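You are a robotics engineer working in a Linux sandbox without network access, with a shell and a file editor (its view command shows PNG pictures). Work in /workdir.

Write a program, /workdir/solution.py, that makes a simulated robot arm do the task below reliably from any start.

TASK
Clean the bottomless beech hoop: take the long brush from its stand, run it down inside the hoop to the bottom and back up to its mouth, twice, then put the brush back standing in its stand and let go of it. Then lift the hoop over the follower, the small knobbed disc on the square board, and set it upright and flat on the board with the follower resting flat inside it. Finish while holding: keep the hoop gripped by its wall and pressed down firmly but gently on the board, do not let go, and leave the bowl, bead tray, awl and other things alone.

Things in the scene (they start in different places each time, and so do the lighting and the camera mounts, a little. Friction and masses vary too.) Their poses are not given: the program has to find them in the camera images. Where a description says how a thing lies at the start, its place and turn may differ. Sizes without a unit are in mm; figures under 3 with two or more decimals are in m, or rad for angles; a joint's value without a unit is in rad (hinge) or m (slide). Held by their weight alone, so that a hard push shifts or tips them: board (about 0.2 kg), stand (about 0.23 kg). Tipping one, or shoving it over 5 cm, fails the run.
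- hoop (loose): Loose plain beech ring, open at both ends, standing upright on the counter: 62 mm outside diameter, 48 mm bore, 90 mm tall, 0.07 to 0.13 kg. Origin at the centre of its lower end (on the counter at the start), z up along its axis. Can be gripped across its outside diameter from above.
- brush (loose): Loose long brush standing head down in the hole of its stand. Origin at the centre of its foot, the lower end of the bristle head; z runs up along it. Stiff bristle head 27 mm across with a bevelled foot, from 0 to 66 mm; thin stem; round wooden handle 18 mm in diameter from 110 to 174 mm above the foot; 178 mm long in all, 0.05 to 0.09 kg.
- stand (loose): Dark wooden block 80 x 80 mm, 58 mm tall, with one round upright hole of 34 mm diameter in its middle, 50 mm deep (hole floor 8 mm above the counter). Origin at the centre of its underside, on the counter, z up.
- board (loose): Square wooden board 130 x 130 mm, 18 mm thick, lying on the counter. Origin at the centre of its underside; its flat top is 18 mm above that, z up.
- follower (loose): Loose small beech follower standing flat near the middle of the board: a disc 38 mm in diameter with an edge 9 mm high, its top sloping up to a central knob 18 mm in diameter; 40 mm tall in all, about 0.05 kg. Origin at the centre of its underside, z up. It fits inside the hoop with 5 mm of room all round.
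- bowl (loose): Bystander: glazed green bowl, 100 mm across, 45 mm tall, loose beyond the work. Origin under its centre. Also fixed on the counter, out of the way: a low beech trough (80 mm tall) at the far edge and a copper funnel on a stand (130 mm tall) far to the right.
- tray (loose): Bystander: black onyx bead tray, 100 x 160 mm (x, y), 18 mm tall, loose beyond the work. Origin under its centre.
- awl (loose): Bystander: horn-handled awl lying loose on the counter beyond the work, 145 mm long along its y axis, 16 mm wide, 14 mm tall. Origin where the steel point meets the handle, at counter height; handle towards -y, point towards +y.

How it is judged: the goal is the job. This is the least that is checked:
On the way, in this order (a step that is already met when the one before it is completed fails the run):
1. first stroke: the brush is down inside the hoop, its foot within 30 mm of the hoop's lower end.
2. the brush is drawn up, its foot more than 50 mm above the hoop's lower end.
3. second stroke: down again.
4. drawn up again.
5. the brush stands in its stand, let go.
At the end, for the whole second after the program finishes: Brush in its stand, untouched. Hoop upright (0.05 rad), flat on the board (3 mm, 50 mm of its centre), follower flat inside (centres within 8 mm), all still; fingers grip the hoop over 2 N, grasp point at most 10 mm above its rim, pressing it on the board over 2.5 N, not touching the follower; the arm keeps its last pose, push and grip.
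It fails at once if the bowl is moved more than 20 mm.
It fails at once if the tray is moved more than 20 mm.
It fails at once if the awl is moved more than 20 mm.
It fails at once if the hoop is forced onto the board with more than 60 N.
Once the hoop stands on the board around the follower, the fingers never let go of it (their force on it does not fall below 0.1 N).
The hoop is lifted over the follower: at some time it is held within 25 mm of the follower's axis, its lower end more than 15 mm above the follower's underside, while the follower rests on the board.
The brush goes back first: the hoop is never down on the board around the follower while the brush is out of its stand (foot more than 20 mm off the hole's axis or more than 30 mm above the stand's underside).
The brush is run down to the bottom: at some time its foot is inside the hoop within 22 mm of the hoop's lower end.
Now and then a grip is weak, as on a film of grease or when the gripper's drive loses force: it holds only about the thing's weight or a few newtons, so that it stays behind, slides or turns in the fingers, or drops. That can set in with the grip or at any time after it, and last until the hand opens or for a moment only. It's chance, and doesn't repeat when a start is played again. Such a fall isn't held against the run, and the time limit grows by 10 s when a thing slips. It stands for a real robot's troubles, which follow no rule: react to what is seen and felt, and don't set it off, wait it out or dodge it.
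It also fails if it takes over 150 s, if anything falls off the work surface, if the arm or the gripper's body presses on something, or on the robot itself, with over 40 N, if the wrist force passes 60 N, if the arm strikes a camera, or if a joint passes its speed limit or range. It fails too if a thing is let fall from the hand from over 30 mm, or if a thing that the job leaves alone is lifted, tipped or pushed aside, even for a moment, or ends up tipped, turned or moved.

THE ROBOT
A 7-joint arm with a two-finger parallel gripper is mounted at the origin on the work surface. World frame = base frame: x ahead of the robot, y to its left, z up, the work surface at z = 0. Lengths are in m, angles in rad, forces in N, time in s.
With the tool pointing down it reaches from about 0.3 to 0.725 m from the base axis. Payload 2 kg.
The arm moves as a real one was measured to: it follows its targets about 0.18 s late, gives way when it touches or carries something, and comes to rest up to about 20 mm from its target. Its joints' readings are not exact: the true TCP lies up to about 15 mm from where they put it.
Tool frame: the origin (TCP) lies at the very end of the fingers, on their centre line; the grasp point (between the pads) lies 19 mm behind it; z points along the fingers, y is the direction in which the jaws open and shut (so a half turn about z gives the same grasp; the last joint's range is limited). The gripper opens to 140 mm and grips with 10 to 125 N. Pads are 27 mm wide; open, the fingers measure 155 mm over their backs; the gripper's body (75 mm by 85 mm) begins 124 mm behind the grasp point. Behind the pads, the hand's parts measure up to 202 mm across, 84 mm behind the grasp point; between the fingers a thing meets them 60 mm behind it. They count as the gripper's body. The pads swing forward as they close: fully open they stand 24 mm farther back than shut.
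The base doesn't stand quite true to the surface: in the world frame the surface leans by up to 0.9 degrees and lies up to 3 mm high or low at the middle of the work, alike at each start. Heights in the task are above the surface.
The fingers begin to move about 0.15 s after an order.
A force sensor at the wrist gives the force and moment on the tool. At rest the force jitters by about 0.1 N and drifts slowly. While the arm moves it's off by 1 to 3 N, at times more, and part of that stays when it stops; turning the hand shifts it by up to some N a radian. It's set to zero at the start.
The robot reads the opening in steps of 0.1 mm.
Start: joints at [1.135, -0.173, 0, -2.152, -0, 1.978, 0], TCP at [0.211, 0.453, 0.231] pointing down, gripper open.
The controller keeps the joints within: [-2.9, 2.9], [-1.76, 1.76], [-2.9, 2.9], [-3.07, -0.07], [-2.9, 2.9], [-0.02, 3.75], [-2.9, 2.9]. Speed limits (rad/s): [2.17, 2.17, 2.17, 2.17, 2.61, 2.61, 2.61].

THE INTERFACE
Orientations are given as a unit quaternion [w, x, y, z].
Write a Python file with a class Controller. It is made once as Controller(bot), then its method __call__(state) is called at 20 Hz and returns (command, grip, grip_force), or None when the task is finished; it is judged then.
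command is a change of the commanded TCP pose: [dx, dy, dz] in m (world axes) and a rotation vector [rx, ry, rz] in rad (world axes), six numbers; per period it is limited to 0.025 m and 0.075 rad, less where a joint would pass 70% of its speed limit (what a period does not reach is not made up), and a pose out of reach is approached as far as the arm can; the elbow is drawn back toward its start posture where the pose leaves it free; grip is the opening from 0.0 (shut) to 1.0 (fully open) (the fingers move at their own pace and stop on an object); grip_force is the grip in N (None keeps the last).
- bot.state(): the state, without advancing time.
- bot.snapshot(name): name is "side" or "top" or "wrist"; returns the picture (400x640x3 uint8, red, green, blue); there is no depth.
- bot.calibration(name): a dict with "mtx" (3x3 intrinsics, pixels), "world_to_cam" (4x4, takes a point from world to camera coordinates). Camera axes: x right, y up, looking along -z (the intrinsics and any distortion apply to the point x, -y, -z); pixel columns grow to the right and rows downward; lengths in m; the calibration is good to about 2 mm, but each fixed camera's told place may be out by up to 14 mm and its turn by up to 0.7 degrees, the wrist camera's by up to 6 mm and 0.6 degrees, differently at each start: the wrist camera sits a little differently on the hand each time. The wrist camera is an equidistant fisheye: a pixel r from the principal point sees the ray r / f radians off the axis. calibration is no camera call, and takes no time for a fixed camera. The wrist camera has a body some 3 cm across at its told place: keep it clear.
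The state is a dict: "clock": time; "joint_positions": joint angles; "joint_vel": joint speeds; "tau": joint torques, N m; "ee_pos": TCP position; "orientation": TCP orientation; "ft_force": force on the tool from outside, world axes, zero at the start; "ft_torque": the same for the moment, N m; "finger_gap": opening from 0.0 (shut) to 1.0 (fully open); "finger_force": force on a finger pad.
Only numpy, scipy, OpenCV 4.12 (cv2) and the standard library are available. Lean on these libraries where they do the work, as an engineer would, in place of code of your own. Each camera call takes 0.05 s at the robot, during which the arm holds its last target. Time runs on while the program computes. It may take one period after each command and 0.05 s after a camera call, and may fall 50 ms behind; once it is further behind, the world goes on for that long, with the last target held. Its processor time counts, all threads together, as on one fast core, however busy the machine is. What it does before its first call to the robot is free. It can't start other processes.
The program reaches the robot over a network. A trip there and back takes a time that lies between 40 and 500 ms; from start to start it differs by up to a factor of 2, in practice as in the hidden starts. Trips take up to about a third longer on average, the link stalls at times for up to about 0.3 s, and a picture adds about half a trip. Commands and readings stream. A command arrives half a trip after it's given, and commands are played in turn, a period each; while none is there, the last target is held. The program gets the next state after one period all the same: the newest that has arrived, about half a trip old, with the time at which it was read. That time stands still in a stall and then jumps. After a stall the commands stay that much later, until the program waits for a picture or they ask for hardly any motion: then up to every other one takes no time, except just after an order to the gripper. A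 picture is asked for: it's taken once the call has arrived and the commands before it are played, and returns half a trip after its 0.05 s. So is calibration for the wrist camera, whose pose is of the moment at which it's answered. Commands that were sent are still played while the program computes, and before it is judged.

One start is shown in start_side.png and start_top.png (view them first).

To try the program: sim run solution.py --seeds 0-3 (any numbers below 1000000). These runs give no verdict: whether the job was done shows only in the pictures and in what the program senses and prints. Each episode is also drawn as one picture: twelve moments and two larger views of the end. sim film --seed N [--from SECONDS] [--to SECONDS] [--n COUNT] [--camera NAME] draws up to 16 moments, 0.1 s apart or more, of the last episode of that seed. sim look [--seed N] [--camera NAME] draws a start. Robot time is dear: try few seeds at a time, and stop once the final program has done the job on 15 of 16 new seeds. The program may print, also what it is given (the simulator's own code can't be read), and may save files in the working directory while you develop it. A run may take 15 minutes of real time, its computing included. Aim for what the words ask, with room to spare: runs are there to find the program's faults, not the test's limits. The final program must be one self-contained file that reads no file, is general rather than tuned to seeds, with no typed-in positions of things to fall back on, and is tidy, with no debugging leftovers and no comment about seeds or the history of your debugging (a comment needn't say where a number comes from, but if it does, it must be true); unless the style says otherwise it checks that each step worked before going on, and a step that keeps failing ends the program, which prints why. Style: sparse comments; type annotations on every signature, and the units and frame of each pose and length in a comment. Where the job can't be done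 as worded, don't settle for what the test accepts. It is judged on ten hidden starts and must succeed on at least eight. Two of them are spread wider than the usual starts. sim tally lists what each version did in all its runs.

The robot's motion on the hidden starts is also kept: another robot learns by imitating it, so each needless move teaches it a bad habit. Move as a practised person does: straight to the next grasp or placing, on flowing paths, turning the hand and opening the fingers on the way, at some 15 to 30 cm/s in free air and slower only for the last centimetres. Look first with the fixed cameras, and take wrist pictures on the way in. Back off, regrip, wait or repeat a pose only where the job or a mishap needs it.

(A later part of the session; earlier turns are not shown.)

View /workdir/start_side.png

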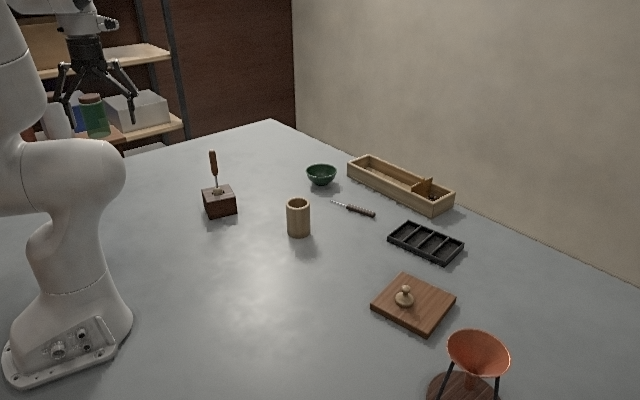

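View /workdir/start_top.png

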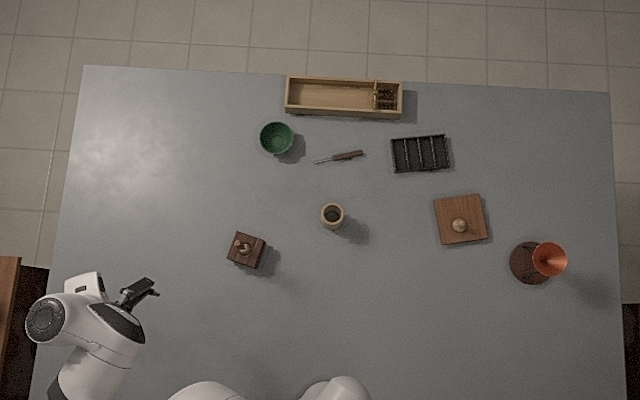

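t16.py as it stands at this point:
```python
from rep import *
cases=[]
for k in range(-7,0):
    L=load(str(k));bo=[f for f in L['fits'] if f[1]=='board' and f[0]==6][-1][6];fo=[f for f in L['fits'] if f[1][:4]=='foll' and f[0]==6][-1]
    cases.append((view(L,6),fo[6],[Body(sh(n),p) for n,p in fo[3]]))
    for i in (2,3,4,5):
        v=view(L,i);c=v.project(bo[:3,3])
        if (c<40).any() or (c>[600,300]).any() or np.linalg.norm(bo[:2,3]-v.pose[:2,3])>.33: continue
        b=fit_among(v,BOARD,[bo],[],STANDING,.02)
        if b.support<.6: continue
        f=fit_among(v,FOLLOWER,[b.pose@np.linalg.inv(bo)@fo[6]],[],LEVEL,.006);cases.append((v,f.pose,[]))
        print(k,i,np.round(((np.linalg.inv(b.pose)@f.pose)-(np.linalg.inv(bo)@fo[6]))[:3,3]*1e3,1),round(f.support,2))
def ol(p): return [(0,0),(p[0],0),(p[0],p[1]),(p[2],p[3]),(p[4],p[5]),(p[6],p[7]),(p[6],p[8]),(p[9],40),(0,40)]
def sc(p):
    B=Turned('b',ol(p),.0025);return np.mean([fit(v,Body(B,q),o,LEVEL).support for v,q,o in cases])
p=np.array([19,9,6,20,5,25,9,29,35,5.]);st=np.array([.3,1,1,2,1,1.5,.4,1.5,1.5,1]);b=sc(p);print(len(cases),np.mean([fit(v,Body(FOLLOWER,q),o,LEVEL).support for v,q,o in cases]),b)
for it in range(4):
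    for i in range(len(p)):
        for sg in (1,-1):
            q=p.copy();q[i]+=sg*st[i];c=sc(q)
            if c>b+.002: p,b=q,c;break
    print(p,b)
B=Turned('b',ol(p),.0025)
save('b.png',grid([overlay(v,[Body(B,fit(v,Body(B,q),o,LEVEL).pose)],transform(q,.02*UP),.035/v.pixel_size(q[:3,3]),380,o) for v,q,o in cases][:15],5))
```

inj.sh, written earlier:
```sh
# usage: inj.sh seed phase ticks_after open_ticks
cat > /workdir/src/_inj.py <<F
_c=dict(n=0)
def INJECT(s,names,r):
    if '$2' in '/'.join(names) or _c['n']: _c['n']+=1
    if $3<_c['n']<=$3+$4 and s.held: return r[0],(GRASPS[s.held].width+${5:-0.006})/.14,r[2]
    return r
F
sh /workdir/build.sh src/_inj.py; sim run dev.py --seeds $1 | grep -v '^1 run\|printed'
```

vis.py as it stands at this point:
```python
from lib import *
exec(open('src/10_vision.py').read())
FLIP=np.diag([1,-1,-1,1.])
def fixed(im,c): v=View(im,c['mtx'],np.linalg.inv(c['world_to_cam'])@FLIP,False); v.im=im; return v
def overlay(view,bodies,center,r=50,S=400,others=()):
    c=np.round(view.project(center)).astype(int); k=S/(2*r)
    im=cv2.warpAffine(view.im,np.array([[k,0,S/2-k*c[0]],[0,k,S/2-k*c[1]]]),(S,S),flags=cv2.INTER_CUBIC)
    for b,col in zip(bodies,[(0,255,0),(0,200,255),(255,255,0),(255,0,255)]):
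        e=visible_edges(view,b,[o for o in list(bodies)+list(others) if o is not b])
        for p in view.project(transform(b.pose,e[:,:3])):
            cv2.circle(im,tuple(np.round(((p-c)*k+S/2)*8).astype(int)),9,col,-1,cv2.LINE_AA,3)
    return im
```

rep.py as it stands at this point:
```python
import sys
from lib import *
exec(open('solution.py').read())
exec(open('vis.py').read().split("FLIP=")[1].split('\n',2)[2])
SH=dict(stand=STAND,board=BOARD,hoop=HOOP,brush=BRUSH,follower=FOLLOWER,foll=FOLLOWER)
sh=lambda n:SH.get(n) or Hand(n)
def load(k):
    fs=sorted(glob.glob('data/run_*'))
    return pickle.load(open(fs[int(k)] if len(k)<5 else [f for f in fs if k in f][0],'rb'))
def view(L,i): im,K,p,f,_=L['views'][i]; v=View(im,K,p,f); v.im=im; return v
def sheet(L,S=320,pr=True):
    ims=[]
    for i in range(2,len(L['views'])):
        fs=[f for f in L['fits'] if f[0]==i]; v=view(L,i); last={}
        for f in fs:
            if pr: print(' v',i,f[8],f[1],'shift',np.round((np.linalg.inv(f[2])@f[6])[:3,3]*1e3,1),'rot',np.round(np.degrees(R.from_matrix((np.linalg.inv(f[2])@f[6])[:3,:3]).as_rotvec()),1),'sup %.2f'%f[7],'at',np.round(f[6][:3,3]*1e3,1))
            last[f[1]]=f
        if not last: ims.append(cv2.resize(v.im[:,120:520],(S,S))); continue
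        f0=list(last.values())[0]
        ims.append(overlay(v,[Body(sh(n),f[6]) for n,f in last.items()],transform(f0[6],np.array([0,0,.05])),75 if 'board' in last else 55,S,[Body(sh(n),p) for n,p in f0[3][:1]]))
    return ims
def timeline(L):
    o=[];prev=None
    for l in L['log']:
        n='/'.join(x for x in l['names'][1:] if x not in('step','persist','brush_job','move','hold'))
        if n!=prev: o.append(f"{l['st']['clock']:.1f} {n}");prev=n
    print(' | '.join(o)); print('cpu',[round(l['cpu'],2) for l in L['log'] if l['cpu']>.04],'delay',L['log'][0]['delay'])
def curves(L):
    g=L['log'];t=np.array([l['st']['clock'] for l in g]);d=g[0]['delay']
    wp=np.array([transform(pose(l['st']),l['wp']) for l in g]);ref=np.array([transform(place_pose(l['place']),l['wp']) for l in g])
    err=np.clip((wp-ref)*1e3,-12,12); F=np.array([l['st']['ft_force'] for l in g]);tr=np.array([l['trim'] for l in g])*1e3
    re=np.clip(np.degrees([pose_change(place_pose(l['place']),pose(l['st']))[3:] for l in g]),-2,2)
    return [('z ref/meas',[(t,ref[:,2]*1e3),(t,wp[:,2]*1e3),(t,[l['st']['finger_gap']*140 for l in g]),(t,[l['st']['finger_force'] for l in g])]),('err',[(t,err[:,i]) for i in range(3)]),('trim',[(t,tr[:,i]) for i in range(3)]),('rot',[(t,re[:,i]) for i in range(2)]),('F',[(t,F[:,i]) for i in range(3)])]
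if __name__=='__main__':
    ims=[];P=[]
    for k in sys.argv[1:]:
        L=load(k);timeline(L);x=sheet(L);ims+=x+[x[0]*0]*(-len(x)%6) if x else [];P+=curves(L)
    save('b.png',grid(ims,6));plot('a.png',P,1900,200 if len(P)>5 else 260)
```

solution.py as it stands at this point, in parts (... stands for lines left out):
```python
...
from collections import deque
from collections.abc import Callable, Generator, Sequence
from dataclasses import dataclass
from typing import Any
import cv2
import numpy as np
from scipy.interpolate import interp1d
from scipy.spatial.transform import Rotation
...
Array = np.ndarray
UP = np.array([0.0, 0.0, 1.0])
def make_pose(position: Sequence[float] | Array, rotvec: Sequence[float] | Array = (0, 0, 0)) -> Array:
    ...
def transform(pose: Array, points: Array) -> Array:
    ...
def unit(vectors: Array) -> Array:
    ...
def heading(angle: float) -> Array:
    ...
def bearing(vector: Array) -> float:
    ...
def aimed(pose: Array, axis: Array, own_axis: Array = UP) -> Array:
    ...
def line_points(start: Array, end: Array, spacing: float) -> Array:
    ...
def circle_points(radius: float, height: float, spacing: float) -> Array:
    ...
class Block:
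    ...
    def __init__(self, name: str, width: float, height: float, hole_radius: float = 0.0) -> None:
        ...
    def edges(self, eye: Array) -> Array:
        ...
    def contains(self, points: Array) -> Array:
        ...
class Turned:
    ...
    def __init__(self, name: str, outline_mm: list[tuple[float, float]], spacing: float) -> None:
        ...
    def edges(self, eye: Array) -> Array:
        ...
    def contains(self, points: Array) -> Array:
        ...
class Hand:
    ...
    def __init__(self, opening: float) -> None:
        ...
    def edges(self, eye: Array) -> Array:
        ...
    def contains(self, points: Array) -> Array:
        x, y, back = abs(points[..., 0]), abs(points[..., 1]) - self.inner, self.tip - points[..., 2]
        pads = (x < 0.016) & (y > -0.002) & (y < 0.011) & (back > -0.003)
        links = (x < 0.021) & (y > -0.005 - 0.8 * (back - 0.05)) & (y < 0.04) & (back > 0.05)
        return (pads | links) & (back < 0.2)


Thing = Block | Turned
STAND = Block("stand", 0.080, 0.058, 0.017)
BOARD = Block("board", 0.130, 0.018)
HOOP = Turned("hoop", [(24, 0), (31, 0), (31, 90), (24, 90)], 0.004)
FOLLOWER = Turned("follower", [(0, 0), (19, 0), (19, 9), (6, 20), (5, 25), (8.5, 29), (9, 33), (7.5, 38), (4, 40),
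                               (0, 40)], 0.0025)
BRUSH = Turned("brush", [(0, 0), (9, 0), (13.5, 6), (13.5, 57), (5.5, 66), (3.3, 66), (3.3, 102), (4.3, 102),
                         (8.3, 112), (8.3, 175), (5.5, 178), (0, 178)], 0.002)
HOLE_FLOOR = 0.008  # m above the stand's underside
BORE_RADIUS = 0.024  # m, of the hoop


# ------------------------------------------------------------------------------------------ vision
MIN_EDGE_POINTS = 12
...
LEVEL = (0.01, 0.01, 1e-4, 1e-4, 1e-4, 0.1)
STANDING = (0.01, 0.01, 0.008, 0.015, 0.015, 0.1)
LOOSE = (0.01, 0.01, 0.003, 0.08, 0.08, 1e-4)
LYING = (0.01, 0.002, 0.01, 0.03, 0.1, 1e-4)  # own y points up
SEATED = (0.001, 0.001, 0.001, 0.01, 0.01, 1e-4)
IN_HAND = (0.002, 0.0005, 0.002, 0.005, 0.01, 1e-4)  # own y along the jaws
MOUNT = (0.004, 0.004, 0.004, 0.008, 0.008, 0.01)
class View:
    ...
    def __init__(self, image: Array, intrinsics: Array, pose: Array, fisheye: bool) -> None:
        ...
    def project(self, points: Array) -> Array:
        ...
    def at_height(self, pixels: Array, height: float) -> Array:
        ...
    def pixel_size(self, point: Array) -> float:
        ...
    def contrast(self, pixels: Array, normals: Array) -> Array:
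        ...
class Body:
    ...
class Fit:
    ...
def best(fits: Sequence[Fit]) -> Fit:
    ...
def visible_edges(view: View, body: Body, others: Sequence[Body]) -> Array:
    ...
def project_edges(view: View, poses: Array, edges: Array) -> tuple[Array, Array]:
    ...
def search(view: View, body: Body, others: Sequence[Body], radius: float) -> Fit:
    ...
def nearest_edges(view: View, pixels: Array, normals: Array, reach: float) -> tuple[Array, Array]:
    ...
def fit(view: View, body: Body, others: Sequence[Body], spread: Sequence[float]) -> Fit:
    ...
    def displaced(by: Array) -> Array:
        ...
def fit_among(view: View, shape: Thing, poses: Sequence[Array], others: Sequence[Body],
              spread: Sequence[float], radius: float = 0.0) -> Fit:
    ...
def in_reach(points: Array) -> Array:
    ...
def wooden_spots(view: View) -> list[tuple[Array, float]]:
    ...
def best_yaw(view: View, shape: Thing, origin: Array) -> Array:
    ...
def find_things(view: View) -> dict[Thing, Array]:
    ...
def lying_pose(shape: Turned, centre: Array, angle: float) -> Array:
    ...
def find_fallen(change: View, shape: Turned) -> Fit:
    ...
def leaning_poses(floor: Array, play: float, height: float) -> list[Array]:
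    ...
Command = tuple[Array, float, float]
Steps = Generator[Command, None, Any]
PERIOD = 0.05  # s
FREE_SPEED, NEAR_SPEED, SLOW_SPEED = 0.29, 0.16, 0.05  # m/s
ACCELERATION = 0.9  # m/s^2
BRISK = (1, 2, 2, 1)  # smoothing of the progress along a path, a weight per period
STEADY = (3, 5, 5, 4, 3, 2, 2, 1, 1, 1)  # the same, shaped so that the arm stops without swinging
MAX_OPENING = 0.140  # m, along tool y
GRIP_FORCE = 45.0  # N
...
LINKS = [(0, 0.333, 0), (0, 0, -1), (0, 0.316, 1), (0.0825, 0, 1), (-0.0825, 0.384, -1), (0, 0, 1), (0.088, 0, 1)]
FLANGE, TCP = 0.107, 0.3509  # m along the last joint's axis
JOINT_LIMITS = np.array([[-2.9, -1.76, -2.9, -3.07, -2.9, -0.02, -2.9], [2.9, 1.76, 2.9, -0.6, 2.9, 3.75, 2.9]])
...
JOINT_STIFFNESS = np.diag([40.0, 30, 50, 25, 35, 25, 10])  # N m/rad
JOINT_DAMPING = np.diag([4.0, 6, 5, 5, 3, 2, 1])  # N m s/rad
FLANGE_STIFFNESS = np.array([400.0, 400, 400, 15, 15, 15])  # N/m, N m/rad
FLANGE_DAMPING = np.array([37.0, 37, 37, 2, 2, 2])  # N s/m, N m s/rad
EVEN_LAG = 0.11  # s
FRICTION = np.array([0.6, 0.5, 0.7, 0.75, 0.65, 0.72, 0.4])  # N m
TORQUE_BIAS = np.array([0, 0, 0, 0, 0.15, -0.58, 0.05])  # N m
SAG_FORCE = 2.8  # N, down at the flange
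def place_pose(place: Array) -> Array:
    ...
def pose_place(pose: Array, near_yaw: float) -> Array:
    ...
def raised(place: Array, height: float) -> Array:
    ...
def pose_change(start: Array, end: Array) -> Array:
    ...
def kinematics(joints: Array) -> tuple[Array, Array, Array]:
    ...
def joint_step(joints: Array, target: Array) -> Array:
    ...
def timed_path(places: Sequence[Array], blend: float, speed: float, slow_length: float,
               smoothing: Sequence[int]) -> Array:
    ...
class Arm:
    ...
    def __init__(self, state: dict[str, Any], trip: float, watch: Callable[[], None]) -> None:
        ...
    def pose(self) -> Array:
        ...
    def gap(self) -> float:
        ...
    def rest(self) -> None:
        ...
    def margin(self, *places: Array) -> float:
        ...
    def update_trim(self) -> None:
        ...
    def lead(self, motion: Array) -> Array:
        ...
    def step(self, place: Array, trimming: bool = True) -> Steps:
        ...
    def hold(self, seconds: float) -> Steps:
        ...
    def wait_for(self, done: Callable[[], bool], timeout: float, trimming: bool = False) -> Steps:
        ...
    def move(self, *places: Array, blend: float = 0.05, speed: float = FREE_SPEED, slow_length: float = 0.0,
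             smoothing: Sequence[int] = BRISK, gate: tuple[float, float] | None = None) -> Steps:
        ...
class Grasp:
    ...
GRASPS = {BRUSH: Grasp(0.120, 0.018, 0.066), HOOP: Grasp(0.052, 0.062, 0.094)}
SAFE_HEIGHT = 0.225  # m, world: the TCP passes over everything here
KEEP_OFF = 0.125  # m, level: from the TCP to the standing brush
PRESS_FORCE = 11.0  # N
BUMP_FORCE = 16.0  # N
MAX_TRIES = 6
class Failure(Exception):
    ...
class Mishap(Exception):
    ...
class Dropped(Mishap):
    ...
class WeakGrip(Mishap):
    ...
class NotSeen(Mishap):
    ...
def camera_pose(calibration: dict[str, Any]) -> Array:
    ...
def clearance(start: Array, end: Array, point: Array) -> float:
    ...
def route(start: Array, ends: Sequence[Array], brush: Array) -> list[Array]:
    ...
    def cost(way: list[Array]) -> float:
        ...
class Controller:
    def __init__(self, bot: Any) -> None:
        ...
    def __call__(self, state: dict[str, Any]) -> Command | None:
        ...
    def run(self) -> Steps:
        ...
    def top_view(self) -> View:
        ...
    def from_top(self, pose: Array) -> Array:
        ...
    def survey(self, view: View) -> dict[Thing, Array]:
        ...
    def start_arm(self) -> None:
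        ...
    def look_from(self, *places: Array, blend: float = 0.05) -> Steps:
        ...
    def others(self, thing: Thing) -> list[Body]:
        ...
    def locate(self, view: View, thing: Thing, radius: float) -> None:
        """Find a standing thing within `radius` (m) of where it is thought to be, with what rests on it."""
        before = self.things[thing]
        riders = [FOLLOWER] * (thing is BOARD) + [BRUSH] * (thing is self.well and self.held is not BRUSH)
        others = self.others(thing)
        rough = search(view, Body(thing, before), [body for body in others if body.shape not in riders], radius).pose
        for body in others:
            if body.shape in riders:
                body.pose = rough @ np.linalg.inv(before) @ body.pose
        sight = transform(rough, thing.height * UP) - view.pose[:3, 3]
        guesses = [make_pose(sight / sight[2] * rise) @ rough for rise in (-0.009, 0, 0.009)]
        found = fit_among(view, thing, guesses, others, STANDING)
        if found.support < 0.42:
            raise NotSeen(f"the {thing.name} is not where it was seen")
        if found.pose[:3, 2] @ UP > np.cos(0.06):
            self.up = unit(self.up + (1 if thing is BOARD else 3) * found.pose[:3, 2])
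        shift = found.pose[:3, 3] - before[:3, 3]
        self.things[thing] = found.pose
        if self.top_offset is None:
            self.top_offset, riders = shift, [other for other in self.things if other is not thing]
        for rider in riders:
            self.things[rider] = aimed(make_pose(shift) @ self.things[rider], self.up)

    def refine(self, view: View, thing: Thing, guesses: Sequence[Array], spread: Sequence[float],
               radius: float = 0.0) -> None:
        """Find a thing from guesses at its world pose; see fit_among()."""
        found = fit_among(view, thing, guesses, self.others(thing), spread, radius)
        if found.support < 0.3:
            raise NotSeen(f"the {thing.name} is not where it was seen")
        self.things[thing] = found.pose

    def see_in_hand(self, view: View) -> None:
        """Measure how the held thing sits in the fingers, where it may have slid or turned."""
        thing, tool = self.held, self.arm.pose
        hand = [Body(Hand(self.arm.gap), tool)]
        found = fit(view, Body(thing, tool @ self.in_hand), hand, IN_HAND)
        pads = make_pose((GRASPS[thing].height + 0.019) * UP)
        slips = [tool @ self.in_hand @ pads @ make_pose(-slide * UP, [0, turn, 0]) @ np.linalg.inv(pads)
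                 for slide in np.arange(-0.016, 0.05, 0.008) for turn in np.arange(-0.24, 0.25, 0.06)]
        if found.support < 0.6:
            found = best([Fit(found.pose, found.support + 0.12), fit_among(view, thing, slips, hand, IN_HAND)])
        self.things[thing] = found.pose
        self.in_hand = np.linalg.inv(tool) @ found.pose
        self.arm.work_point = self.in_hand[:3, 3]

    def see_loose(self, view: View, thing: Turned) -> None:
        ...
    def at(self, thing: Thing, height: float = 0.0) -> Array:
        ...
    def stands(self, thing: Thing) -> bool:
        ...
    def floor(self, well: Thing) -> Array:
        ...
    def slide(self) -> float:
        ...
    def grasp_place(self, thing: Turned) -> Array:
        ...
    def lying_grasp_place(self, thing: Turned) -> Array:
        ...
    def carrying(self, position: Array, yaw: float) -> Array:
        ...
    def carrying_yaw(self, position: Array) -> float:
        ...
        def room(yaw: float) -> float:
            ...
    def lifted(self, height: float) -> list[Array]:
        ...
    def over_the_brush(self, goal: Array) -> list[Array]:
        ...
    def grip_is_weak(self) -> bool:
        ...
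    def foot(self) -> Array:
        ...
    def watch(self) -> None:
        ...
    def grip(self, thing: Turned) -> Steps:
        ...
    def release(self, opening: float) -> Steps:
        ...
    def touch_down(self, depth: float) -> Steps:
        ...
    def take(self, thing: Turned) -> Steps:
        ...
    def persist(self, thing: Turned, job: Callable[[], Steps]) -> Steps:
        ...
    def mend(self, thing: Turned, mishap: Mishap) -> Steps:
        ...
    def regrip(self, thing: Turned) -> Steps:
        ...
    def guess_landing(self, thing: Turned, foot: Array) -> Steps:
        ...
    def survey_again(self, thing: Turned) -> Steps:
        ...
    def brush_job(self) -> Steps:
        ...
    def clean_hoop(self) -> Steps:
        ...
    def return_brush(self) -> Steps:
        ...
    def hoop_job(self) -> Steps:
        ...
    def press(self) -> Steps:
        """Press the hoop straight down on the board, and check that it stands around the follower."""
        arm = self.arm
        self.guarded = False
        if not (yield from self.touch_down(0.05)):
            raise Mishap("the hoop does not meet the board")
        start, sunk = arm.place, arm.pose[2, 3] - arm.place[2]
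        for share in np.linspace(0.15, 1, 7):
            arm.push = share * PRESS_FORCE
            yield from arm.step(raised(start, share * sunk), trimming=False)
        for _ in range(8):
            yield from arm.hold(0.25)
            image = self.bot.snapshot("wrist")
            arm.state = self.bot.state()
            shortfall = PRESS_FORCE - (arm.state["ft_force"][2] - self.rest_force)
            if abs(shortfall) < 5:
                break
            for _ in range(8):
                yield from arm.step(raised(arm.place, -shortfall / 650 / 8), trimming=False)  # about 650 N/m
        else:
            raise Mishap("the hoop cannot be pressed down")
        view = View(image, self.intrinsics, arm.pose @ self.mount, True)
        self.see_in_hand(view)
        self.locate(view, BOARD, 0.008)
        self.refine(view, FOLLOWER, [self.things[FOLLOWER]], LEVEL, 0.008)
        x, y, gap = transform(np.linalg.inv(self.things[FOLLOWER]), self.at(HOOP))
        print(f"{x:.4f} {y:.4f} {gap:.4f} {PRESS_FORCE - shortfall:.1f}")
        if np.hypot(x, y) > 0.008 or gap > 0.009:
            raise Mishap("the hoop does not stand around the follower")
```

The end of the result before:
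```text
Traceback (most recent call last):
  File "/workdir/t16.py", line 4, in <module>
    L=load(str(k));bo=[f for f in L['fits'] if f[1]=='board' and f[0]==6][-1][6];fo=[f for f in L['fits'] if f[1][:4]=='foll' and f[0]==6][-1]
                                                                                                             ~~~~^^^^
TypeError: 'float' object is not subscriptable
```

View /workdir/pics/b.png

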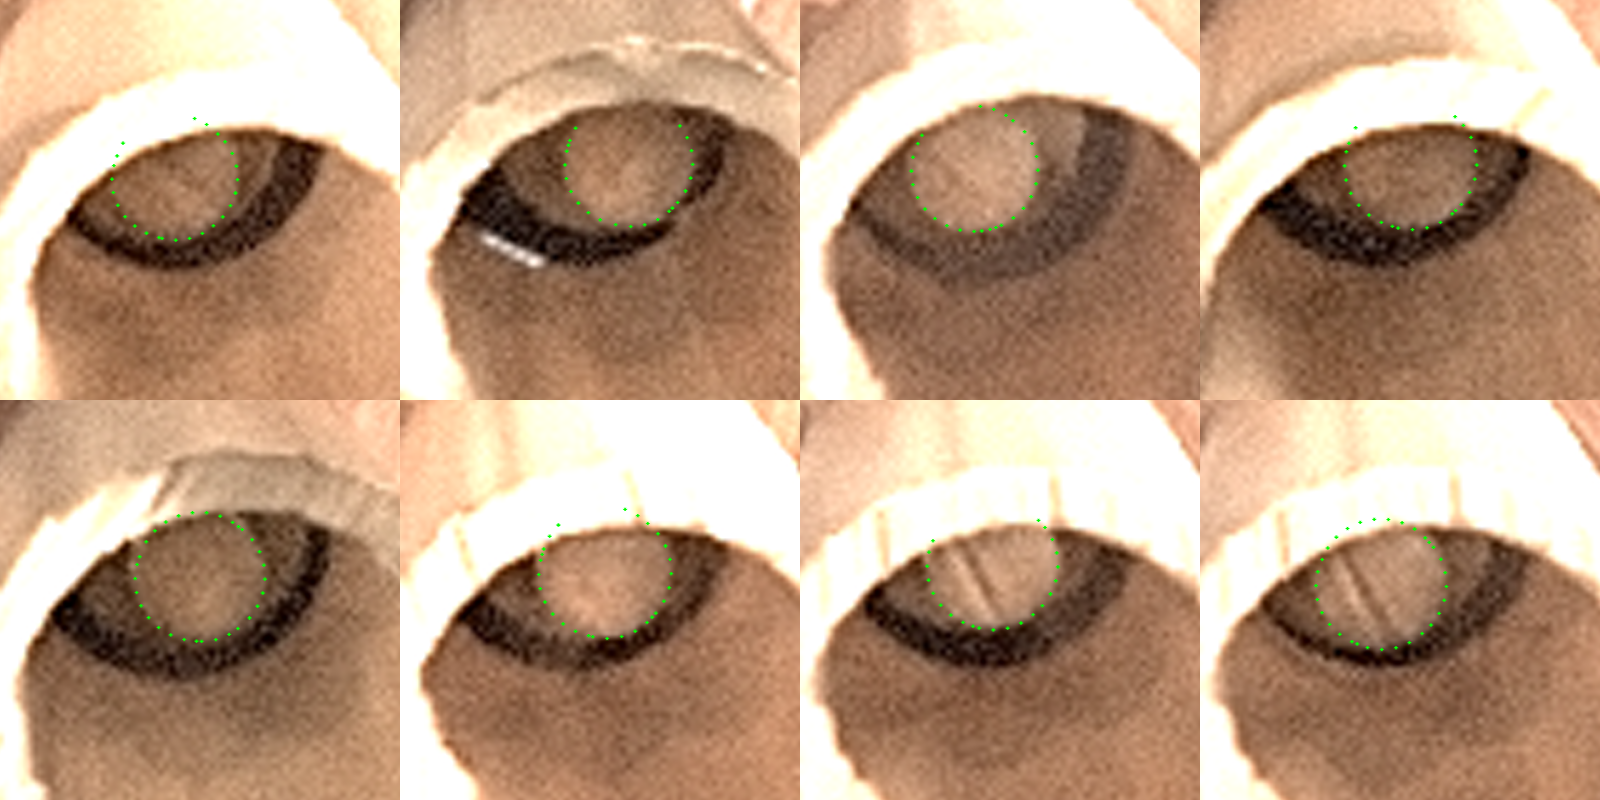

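```bash
cd /workdir; sed -i "s/f\[1\]\[:4\]/str(f[1])[:4]/" t16.py; python3 t16.py
```

View /workdir/pics/b.png

```text
-6 4 [-1.3  1.   0. ] 0.66
-5 3 [ 1.8  0.9 -0. ] 0.6
-5 5 [0.7 1.4 0. ] 0.59
-4 2 [-0.9  1.5  0. ] 0.66
-4 4 [-1.   1.2  0. ] 0.65
-3 3 [ 0.4 -0.1 -0. ] 0.75
-3 5 [ 0.7  0.1 -0. ] 0.68
-2 3 [-0.1  1.2 -0. ] 0.61
-2 4 [0.7 2.2 0. ] 0.64
-1 2 [-0.9  1.3  0. ] 0.72
-1 4 [-1.1  1.4  0. ] 0.7
18 0.6355392507648865 0.5665457436526085
[18.7  8.   6.  22.   6.  25.   8.6 30.5 33.5  4. ] 0.646121410725236
[18.7  8.   7.  22.   5.  25.   8.2 30.5 33.5  3. ] 0.6650628311129192
[18.7  7.   7.  22.   4.  26.5  8.2 30.5 35.   3. ] 0.686509669458434
[18.7  8.   7.  22.   4.  26.5  8.2 32.  35.   3. ] 0.6922432584597318
```

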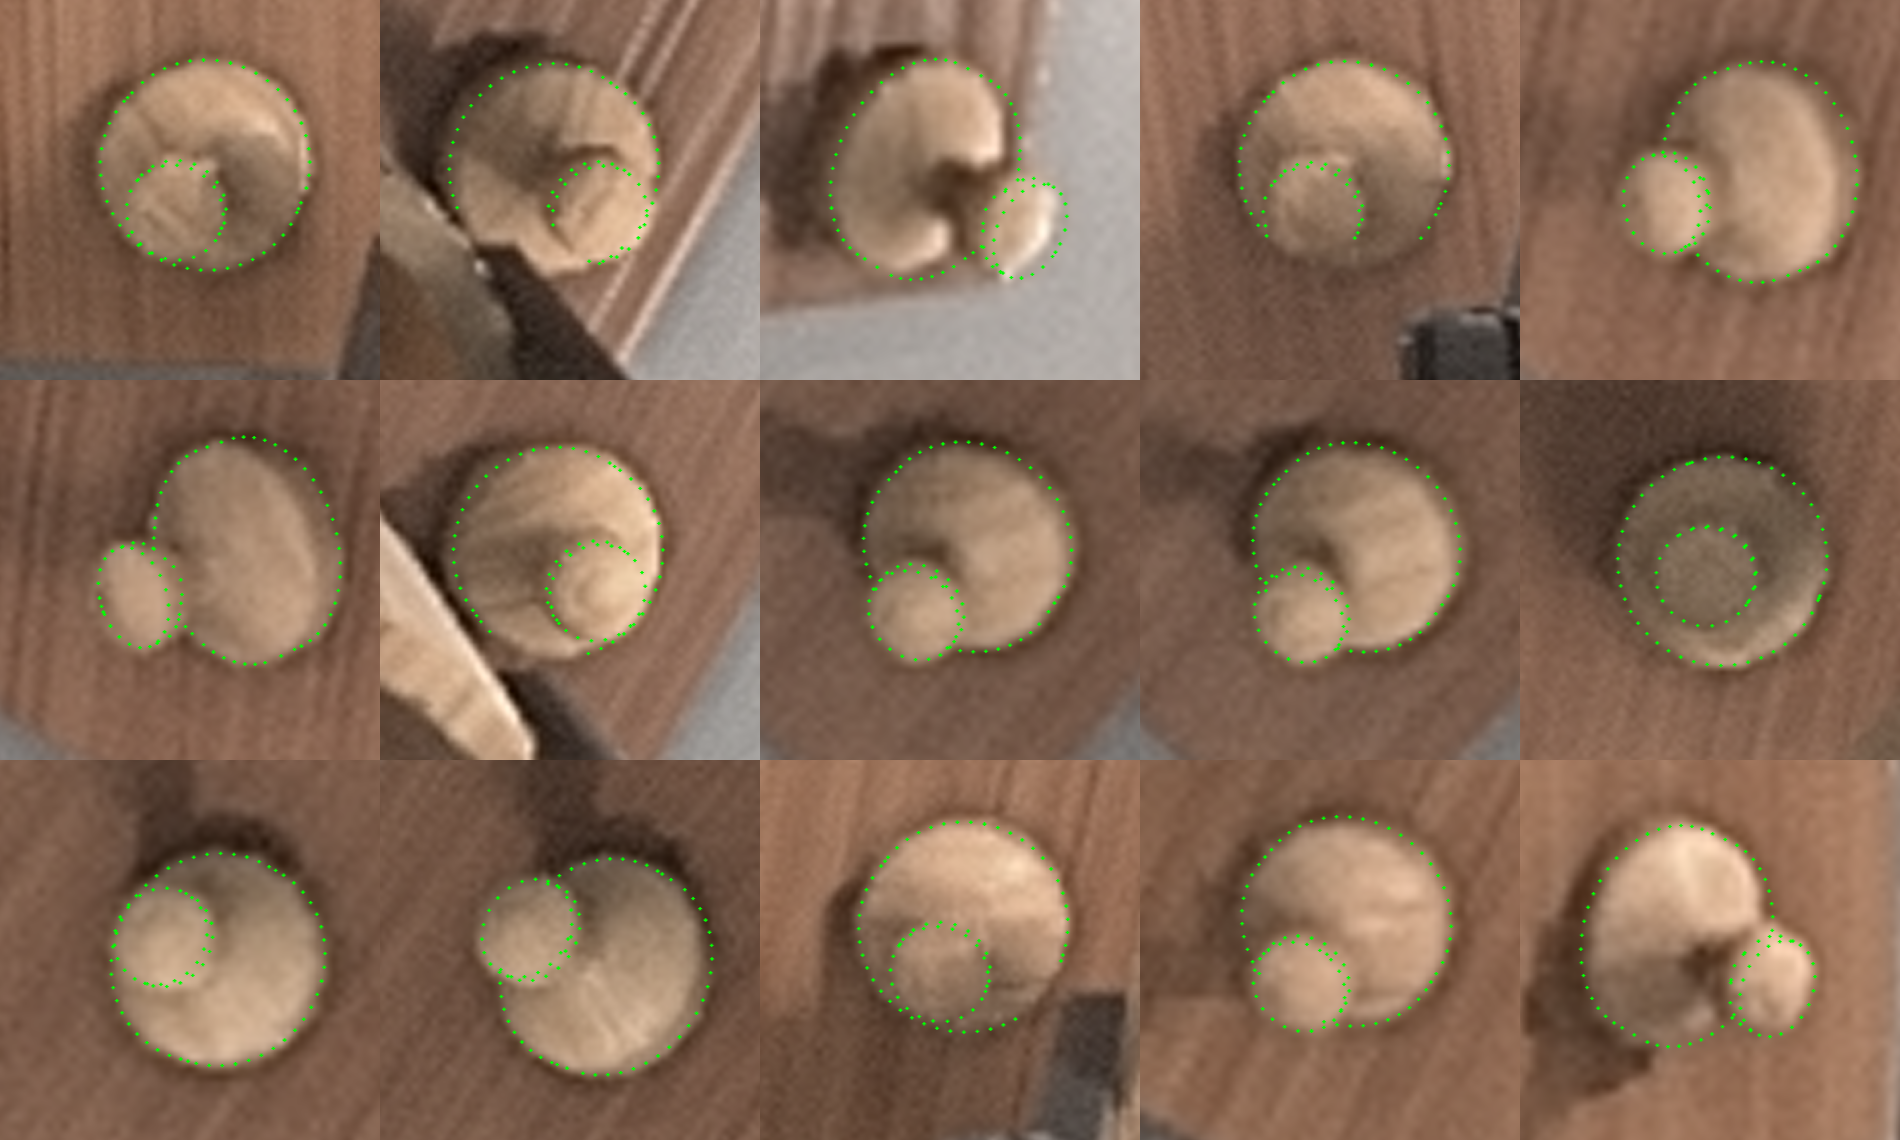

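```bash
cd /workdir; cat > ed.py <<'E'
def sub(s,a,b):
    assert s.count(a)==1,(s.count(a),a); return s.replace(a,b)
def between(s,a,b,new):
    i=s.index(a); j=s.index(b,i) if b else len(s); return s[:i]+new+s[j:]
E
python3 - <<'E'
from ed import *
s=open('src/10_vision.py').read()
s=between(s,'FOLLOWER = Turned','BRUSH = Turned','''KNOB_OUTLINE = [(4.5, 26), (8.4, 31), (8.4, 35), (3, 40), (0, 40)]
KNOB = Turned("knob", [(0, 26), *KNOB_OUTLINE], 0.002)
FOLLOWER = Turned("follower", [(0, 0), (19, 0), (19, 8.5), (7, 21), *KNOB_OUTLINE], 0.0025)
''')
open('src/10_vision.py','w').write(s)
s=open('src/30_task.py').read()
s=between(s,"        self.locate(view, BOARD, 0.008)",None,'''        hoop = Body(HOOP, self.things[HOOP])
        knob = fit_among(view, KNOB, [hoop.pose], [hoop], LEVEL, 0.009)
        off_centre = np.linalg.norm(knob.pose[:3, 3] - self.at(HOOP))
        print(f"end: knob {knob.support:.2f}", np.round((knob.pose[:3, 3] - self.at(HOOP)) * 1e3, 1), f"gap {self.at(HOOP)[2] - self.at(FOLLOWER)[2]:.4f} press {PRESS_FORCE - shortfall:.1f} tilt {np.degrees(np.arccos(hoop.pose[:3, 2] @ self.things[BOARD][:3, 2])):.1f}")  # DEVP
        if knob.support < 0.3 or off_centre > 0.007 or self.at(HOOP)[2] > self.at(FOLLOWER, 0.011)[2]:
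            raise Mishap("the hoop does not stand around the follower")
''')
s=between(s,"        pads = make_pose((GRASPS","        self.things[thing] = found.pose\n        self.in_hand",'''        if found.support < 0.55:
            pads = make_pose((GRASPS[thing].height + 0.019) * UP)
            slides = np.arange(-0.04, 0.03, 0.006) if thing is HOOP else np.arange(-0.016, 0.05, 0.008)
            turns = np.arange(-2, 3) * 0.07 if thing is HOOP else np.arange(-8, 9) * 0.03
            slips = [tool @ self.in_hand @ pads @ make_pose(-slide * UP, [0, turn, 0]) @ np.linalg.inv(pads)
                     for slide in slides for turn in turns]
            found = best([Fit(found.pose, found.support + 0.08), fit_among(view, thing, slips, hand, IN_HAND)])
''')
open('src/30_task.py','w').write(s)
E
cat > build.sh <<'E'
cd /workdir; cat src/10_vision.py src/20_arm.py src/30_task.py | grep -v '# DEV' > solution.py; cat src/10_vision.py src/20_arm.py src/30_task.py src/90_dev.py $1 > dev.py
E
sh inj.sh 9 clean_hoop/move 36 8; sh inj.sh 10 clean_hoop/look_from 30 8; python3 rep.py -2 -1
```

View /workdir/pics/b.png

```text
seed 9: ran (38.79 s, 1.61 s of it while the program computed)
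  peaks (forces smoothed over 0.04 s; joint_speed as a share of its limit): {'wrist_N': 24.4, 'joint_speed': 0.32}
    15.2 s: the brush does not sit firmly in the fingers.
    15.2 s: the brush slipped out of the fingers.
    15.6 s: the hand ran into something.
    19.5 s: the hoop is not where it was seen.
    28.9 s: the brush is not where it was seen.
    37.2 s: the brush is not where it was seen.
    Giving up: after 6 tries with the brush, the brush is not where it was seen.
    log 1306.658
seed 9 drawn, picture: /workdir/pics/film_27_9.png
seed 10: ran (37.57 s, 0.05 s of it while the program computed)
  peaks (forces smoothed over 0.04 s; joint_speed as a share of its limit): {'wrist_N': 11.09, 'joint_speed': 0.35}
    7.0 s: the grip on the brush is weak.
    end: knob 0.66 [-4.1  2.  -0. ] gap 0.0047 press 8.0 tilt 0.8
    log 1375.735
seed 10 drawn, picture: /workdir/pics/film_28_10.png
2.2 take/look_from | 5.9 take | 7.0 take/grip/wait_for | 8.1 clean_hoop/look_from | 12.1 clean_hoop | 15.2 mend/regrip | 15.2 mend/release | 15.5 take/look_from | 15.6 mend/release | 16.0 mend | 17.4 take/look_from | 19.5 mend/release | 19.7 mend/survey_again | 24.3 take/look_from | 28.9 mend/release | 29.1 mend/survey_again | 32.5 take/look_from | 37.2 
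cpu [0.13, 0.08, 0.08, 0.04, 1.49, 1.31] delay 15
 v 2 locate* stand shift [-1.2 -1.   4.4] rot [-0.1  0.1  0.3] sup 0.71 at [631.7 189.4   4.4]
 v 2 see_loose brush shift [0.5 0.7 0.1] rot [-0.5 -0.2  0. ] sup 0.58 at [631.8 190.3  12.5]
 v 3 see_in_hand brush shift [0.4 0.1 0.6] rot [-0.  -0.2  0. ] sup 0.59 at [ 600.2 -248.1  132.3]
 v 3 locate* hoop shift [ 0.2 -1.5 -0.1] rot [-1.  -0.2  1.9] sup 0.67 at [ 599.5 -257.2    4.3]
 v 4 locate* hoop shift [ 0.4 -0.6 -9.3] rot [-0.2  0.5 -0. ] sup 0.16 at [ 600.  -299.4   -5. ]
 v 5 find_things* stand shift [-3.4  0.5 -0. ] rot [0.  0.  0.8] sup 0.90 at [634.3 195.4  -0. ]
 v 5 find_things* hoop shift [ 2.6 11.1  0. ] rot [0.  0.  0.1] sup 0.40 at [636.3 206.    0. ]
 v 5 find_things* stand shift [ 2.9 17.6 -0. ] rot [ 0.  -0.  -6.8] sup 0.30 at [ 546.4 -306.5   -0. ]
 v 5 find_things* hoop shift [-5.7  6.7 -0. ] rot [-0.  0.  0.] sup 0.72 at [ 554.1 -302.2   -0. ]
 v 5 find_things* board shift [-0.3 -0.3 -0. ] rot [0.  0.  1.7] sup 0.86 at [559.9 -43.9  -0. ]
 v 5 find_things* board shift [-3.8 -6.2 -0. ] rot [ 0.  -0.  -1.5] sup 0.23 at [ 435.3 -558.8   -0. ]
 v 5 find_things* follower shift [ 2.9 18.4 -0. ] rot [-0.  0.  0.] sup 0.65 at [557.8 -25.3  18. ]
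 v 5 find_fallen* brush shift [-56.2  -0.1  42.3] rot [ 0.4 67.2 -0.3] sup 0.48 at [ 635.3 -226.8   13.4]
 v 5 find_fallen* brush shift [ -3.3  28.8 -18. ] rot [ 0.8 -3.5  0. ] sup 0.47 at [ 585.8 -254.7   -0. ]
 v 5 find_fallen* brush shift [-15.5  -0.2  41.8] rot [-0.4 17.4  0.1] sup 0.36 at [691.8 215.3  13.3]
 v 5 find_fallen* brush shift [-4.7 -1.1  0.1] rot [-0.2 -2.4  0. ] sup 0.74 at [640.  198.4  18.1]
 v 5 find_fallen* brush shift [ 20.8  -0.1 145.8] rot [  -0.  -162.4   -0.4] sup 0.38 at [629.6 195.3  13.4]
 v 5 find_fallen* brush shift [-42.  -16.7 -17.9] rot [-0.3 -2.1  0. ] sup 0.74 at [644.3 199.9   0.1]
 v 6 refine* brush shift [-3.6 -8.4  0.5] rot [-0.8 -1.2  0. ] sup 0.16 at [637.8 185.9   4.9]
 v 7 find_things* stand shift [-3.3  0.5 -0. ] rot [0.  0.  0.9] sup 0.89 at [634.4 195.5  -0. ]
 v 7 find_things* hoop shift [ 2.4 11.1  0. ] rot [0.  0.  0.1] sup 0.40 at [636.1 206.    0. ]
 v 7 find_things* stand shift [ 3.5 17.5 -0. ] rot [ 0.  -0.  -6.7] sup 0.29 at [ 546.6 -306.    -0. ]
 v 7 find_things* hoop shift [-5.7  6.7 -0. ] rot [0. 0. 0.] sup 0.72 at [ 554.1 -302.3   -0. ]
 v 7 find_things* board shift [-0.2 -0.2 -0. ] rot [-0.   0.   1.8] sup 0.85 at [560.  -43.8  -0. ]
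 v 7 find_things* board shift [-1.2  6.3 -0. ] rot [0.  0.  3.9] sup 0.24 at [ 425.6 -553.    -0. ]
 v 7 find_things* follower shift [ 2.9 18.5 -0. ] rot [-0.  0.  0.] sup 0.66 at [557.8 -25.3  18. ]
 v 7 find_fallen* brush shift [-60.9  -0.1  50.9] rot [ 0.2 68.1 -0.1] sup 0.48 at [ 626.8 -222.1   13.4]
 v 7 find_fallen* brush shift [-7.6 33.9 -0. ] rot [ 1.1 -3.6  0. ] sup 0.46 at [ 581.7 -249.5   18. ]
 v 7 find_fallen* brush shift [-16.5  -0.2  42.2] rot [-0.4 18.6  0.1] sup 0.35 at [692.2 216.   13.3]
 v 7 find_fallen* brush shift [ -0.9   0.9 -17.9] rot [-0.4 -2.3  0. ] sup 0.74 at [644.6 200.    0.1]
 v 7 find_fallen* brush shift [ 20.8  -0.1 145.7] rot [  -0.  -162.1   -0.3] sup 0.37 at [629.7 195.3  13.4]
 v 7 find_fallen* brush shift [-45.9 -18.2   0.2] rot [-0.3 -2.5  0. ] sup 0.74 at [640.4 198.4  18.2]
 v 8 refine* brush shift [-8.5 -8.2  0.5] rot [-0.8  0.3 -0. ] sup 0.21 at [629.  184.5  22.7]
1.3 take/look_from | 4.7 take | 5.8 take/grip/wait_for | 6.8 clean_hoop/look_from | 7.0 mend/regrip | 7.7 mend/regrip/release | 7.9 mend/regrip | 8.1 mend/regrip/wait_for | 8.4 mend/regrip/grip/wait_for | 9.2 clean_hoop/look_from | 13.6 clean_hoop | 16.7 return_brush/look_from | 21.2 return_brush | 22.8 return_brush/release | 23.0 take/look_from | 27.3 take | 28.3 take/grip/wait_for | 29.1 hoop_job/look_from | 32.6 hoop_job | 34.2 hoop_job/press/touch_down | 34.8 hoop_job/press | 36.0 
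cpu [0.11, 0.07, 0.05, 0.06, 0.04, 0.08] delay 13
 v 2 locate* stand shift [0.3 0.1 3.1] rot [-0.   0.   0.3] sup 0.74 at [626.8 279.9   3.1]
 v 2 see_loose brush shift [0.3 1.  0. ] rot [-0.8 -0.7 -0. ] sup 0.55 at [626.7 280.9  11.2]
 v 3 see_in_hand brush shift [-0.   0.   1.5] rot [-0.   0.5  0. ] sup 0.57 at [ 603.1 -305.9  131.4]
 v 3 locate* hoop shift [ 0.5 -1.1  3.9] rot [-1.7 -0.7  0.1] sup 0.75 at [ 603.4 -321.1    7.1]
 v 4 see_in_hand brush shift [-1.  -0.1  1.1] rot [ 0.1  0.2 -0. ] sup 0.73 at [623.7 278.7  92.1]
 v 4 locate* stand shift [-0.2 -0.4  0.2] rot [-0.1 -0.1 -0.2] sup 0.75 at [626.7 281.5   3.3]
 v 5 locate* hoop shift [-0.3  0.4  1.8] rot [-0.4 -0.2  0.1] sup 0.79 at [ 603.  -318.9    8.9]
 v 6 see_in_hand hoop shift [-0.6  0.3  2.8] rot [-0.1 -0.3 -0. ] sup 0.76 at [450.4  -2.3  84.6]
 v 6 locate* board shift [ 1.2 -0.5 -1.8] rot [-0.2 -0.2  0.8] sup 0.96 at [450.5  32.4   1.3]
 v 6 refine* follower shift [1.  1.5 0. ] rot [-0.  0. -0.] sup 0.68 at [445.   63.   19.3]
 v 7 see_in_hand hoop shift [0.  0.1 0.5] rot [ 0.   0.1 -0. ] sup 0.69 at [448.1  62.4  24. ]
 v 7 press* knob shift [-3.8  2.6  0. ] rot [ 0. -0.  0.] sup 0.66 at [444.   64.4  24. ]
Traceback (most recent call last):
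  File "/workdir/rep.py", line 37, in <module>
    L=load(k);timeline(L);x=sheet(L);ims+=x+[x[0]*0]*(-len(x)%6) if x else [];P+=curves(L)
                            ~~~~~^^^
  File "/workdir/rep.py", line 20, in sheet
    ims.append(overlay(v,[Body(sh(n),f[6]) for n,f in last.items()],transform(f0[6],np.array([0,0,.05])),75 if 'board' in last else 55,S,[Body(sh(n),p) for n,p in f0[3][:1]]))
                               ~~^^^
  File "/workdir/rep.py", line 6, in <lambda>
    sh=lambda n:SH.get(n) or Hand(n)
                             ~~~~^^^
  File "<string>", line 141, in __init__
TypeError: unsupported operand type(s) for /: 'str' and 'int'
```

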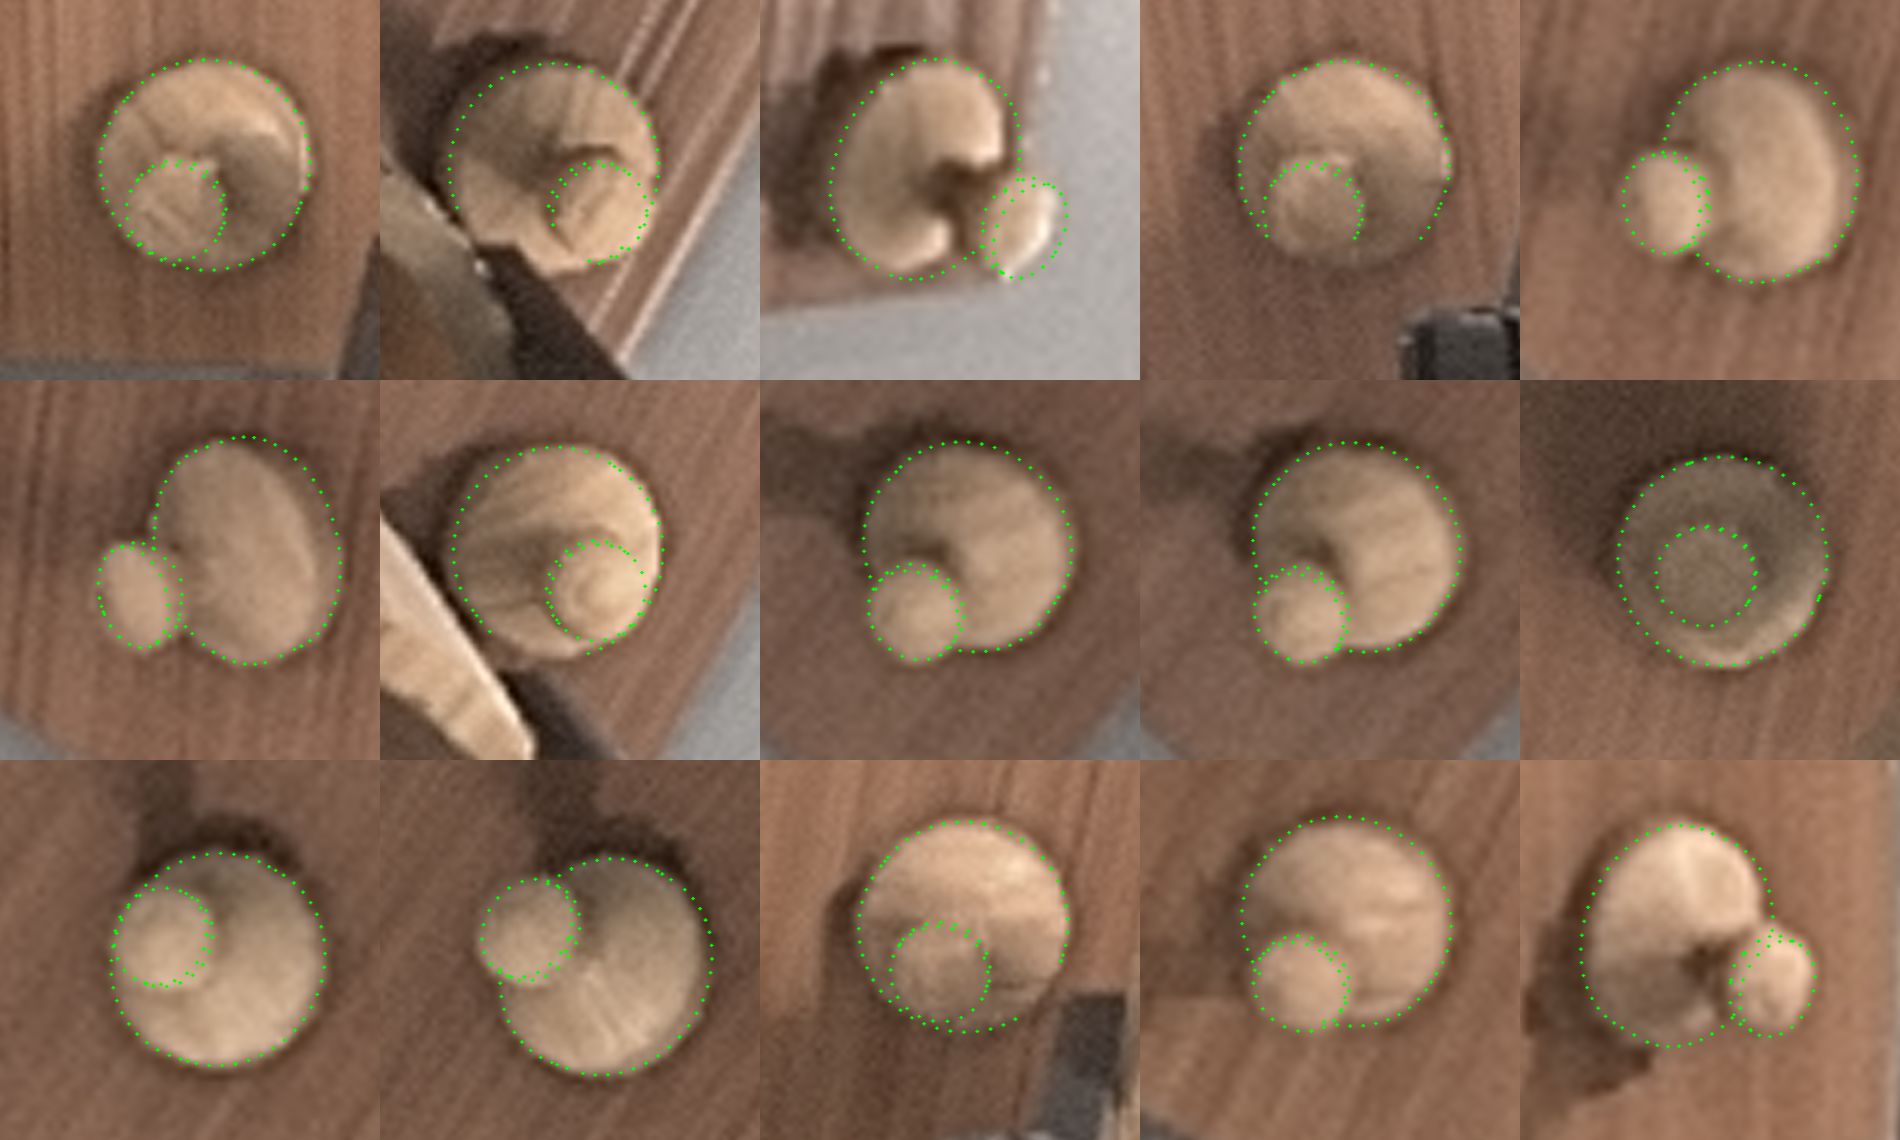

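```bash
cd /workdir; sed -i 's/foll=FOLLOWER/foll=FOLLOWER,knob=KNOB/' rep.py; sim film --seed 9 --from 14.2 --to 17.5 --n 16; python3 - <<'E'
from rep import *
L=load('-1');print([(round(l['st']['clock'],2),round(l['st']['finger_force'],1),l['cmd'][2]) for l in L['log'] if 6.6<l['st']['clock']<8.2])
L=load('-2');print([(round(l['st']['clock'],2),round(l['st']['finger_force']),round(l['st']['finger_gap']*140),round(l['st']['ee_pos'][2]*1e3),round(l['st']['ft_force'][2])) for l in L['log'] if 14<l['st']['clock']<16.4])
save('b.png',grid([L['views'][i][0] for i in (4,5)],2))
E
```

View /workdir/pics/b.png

```text
picture: /workdir/pics/part_0_9.png
[(6.61, 0.0, 45.0), (6.65, 0.3, 45.0), (6.7, 43.7, 45.0), (6.75, 43.8, 45.0), (6.8, 43.8, 45.0), (6.85, 44.0, 45.0), (6.9, 44.6, 45.0), (6.94, 18.0, 45.0), (7.01, 5.9, 45.0), (7.05, 5.5, 120.0), (7.07, 5.4, 120.0), (7.12, 5.4, 120.0), (7.17, 5.4, 120.0), (7.25, 5.4, 120.0), (7.3, 5.4, 120.0), (7.36, 5.4, 120.0), (7.41, 5.4, 120.0), (7.46, 5.3, 120.0), (7.49, 5.3, 120.0), (7.54, 5.3, 120.0), (7.59, 5.2, 120.0), (7.66, 4.9, 45.0), (7.71, 4.6, 45.0), (7.76, 4.3, 45.0), (7.81, 4.1, 45.0), (7.86, 4.0, 45.0), (7.9, 5.0, 45.0), (7.95, 5.2, 45.0), (8.0, 5.3, 45.0), (8.04, 5.4, 45.0), (8.09, 5.5, 45.0), (8.14, 5.7, 45.0)]
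[(14.05, 44, 17, 136, -1), (14.1, 44, 17, 135, -1), (14.23, 44, 17, 134, -1), (14.28, 44, 17, 134, -2), (14.33, 44, 17, 135, -1), (14.35, 44, 17, 135, -2), (14.35, 44, 17, 135, -2), (14.4, 44, 17, 137, -2), (14.45, 44, 17, 140, -1), (14.5, 44, 17, 144, -3), (14.55, 44, 17, 150, -1), (14.6, 44, 17, 157, -1), (14.65, 44, 17, 165, 0), (14.7, 44, 17, 173, -1), (14.75, 12, 18, 182, -1), (14.89, 0, 24, 202, 1), (14.94, 0, 24, 207, 1), (14.99, 0, 24, 211, 1), (15.02, 0, 24, 212, 1), (15.03, 0, 24, 212, 0), (15.07, 0, 24, 213, 0), (15.12, 0, 24, 212, 0), (15.18, 0, 18, 211, 1), (15.22, 0, 6, 208, 1), (15.28, 0, 0, 205, 0), (15.32, 0, 0, 200, 0), (15.38, 0, 0, 194, 0), (15.43, 9, 0, 189, 15), (15.46, 4, 0, 189, 9), (15.46, 4, 0, 189, 9), (15.49, 8, 0, 189, 16), (15.54, 9, 0, 189, 18), (15.59, 10, 0, 189, 21), (15.64, 11, 0, 189, 22), (15.79, 12, 0, 189, 24), (15.84, 12, 0, 188, 24), (15.89, 12, 0, 188, 24), (15.97, 12, 0, 188, 24), (16.02, 12, 0, 188, 24), (16.07, 12, 0, 188, 24), (16.12, 11, 4, 188, 23), (16.15, 11, 12, 188, 23), (16.2, 11, 24, 188, 22), (16.25, 11, 37, 187, 21), (16.3, 10, 49, 185, 20), (16.38, 13, 65, 181, 23)]
```

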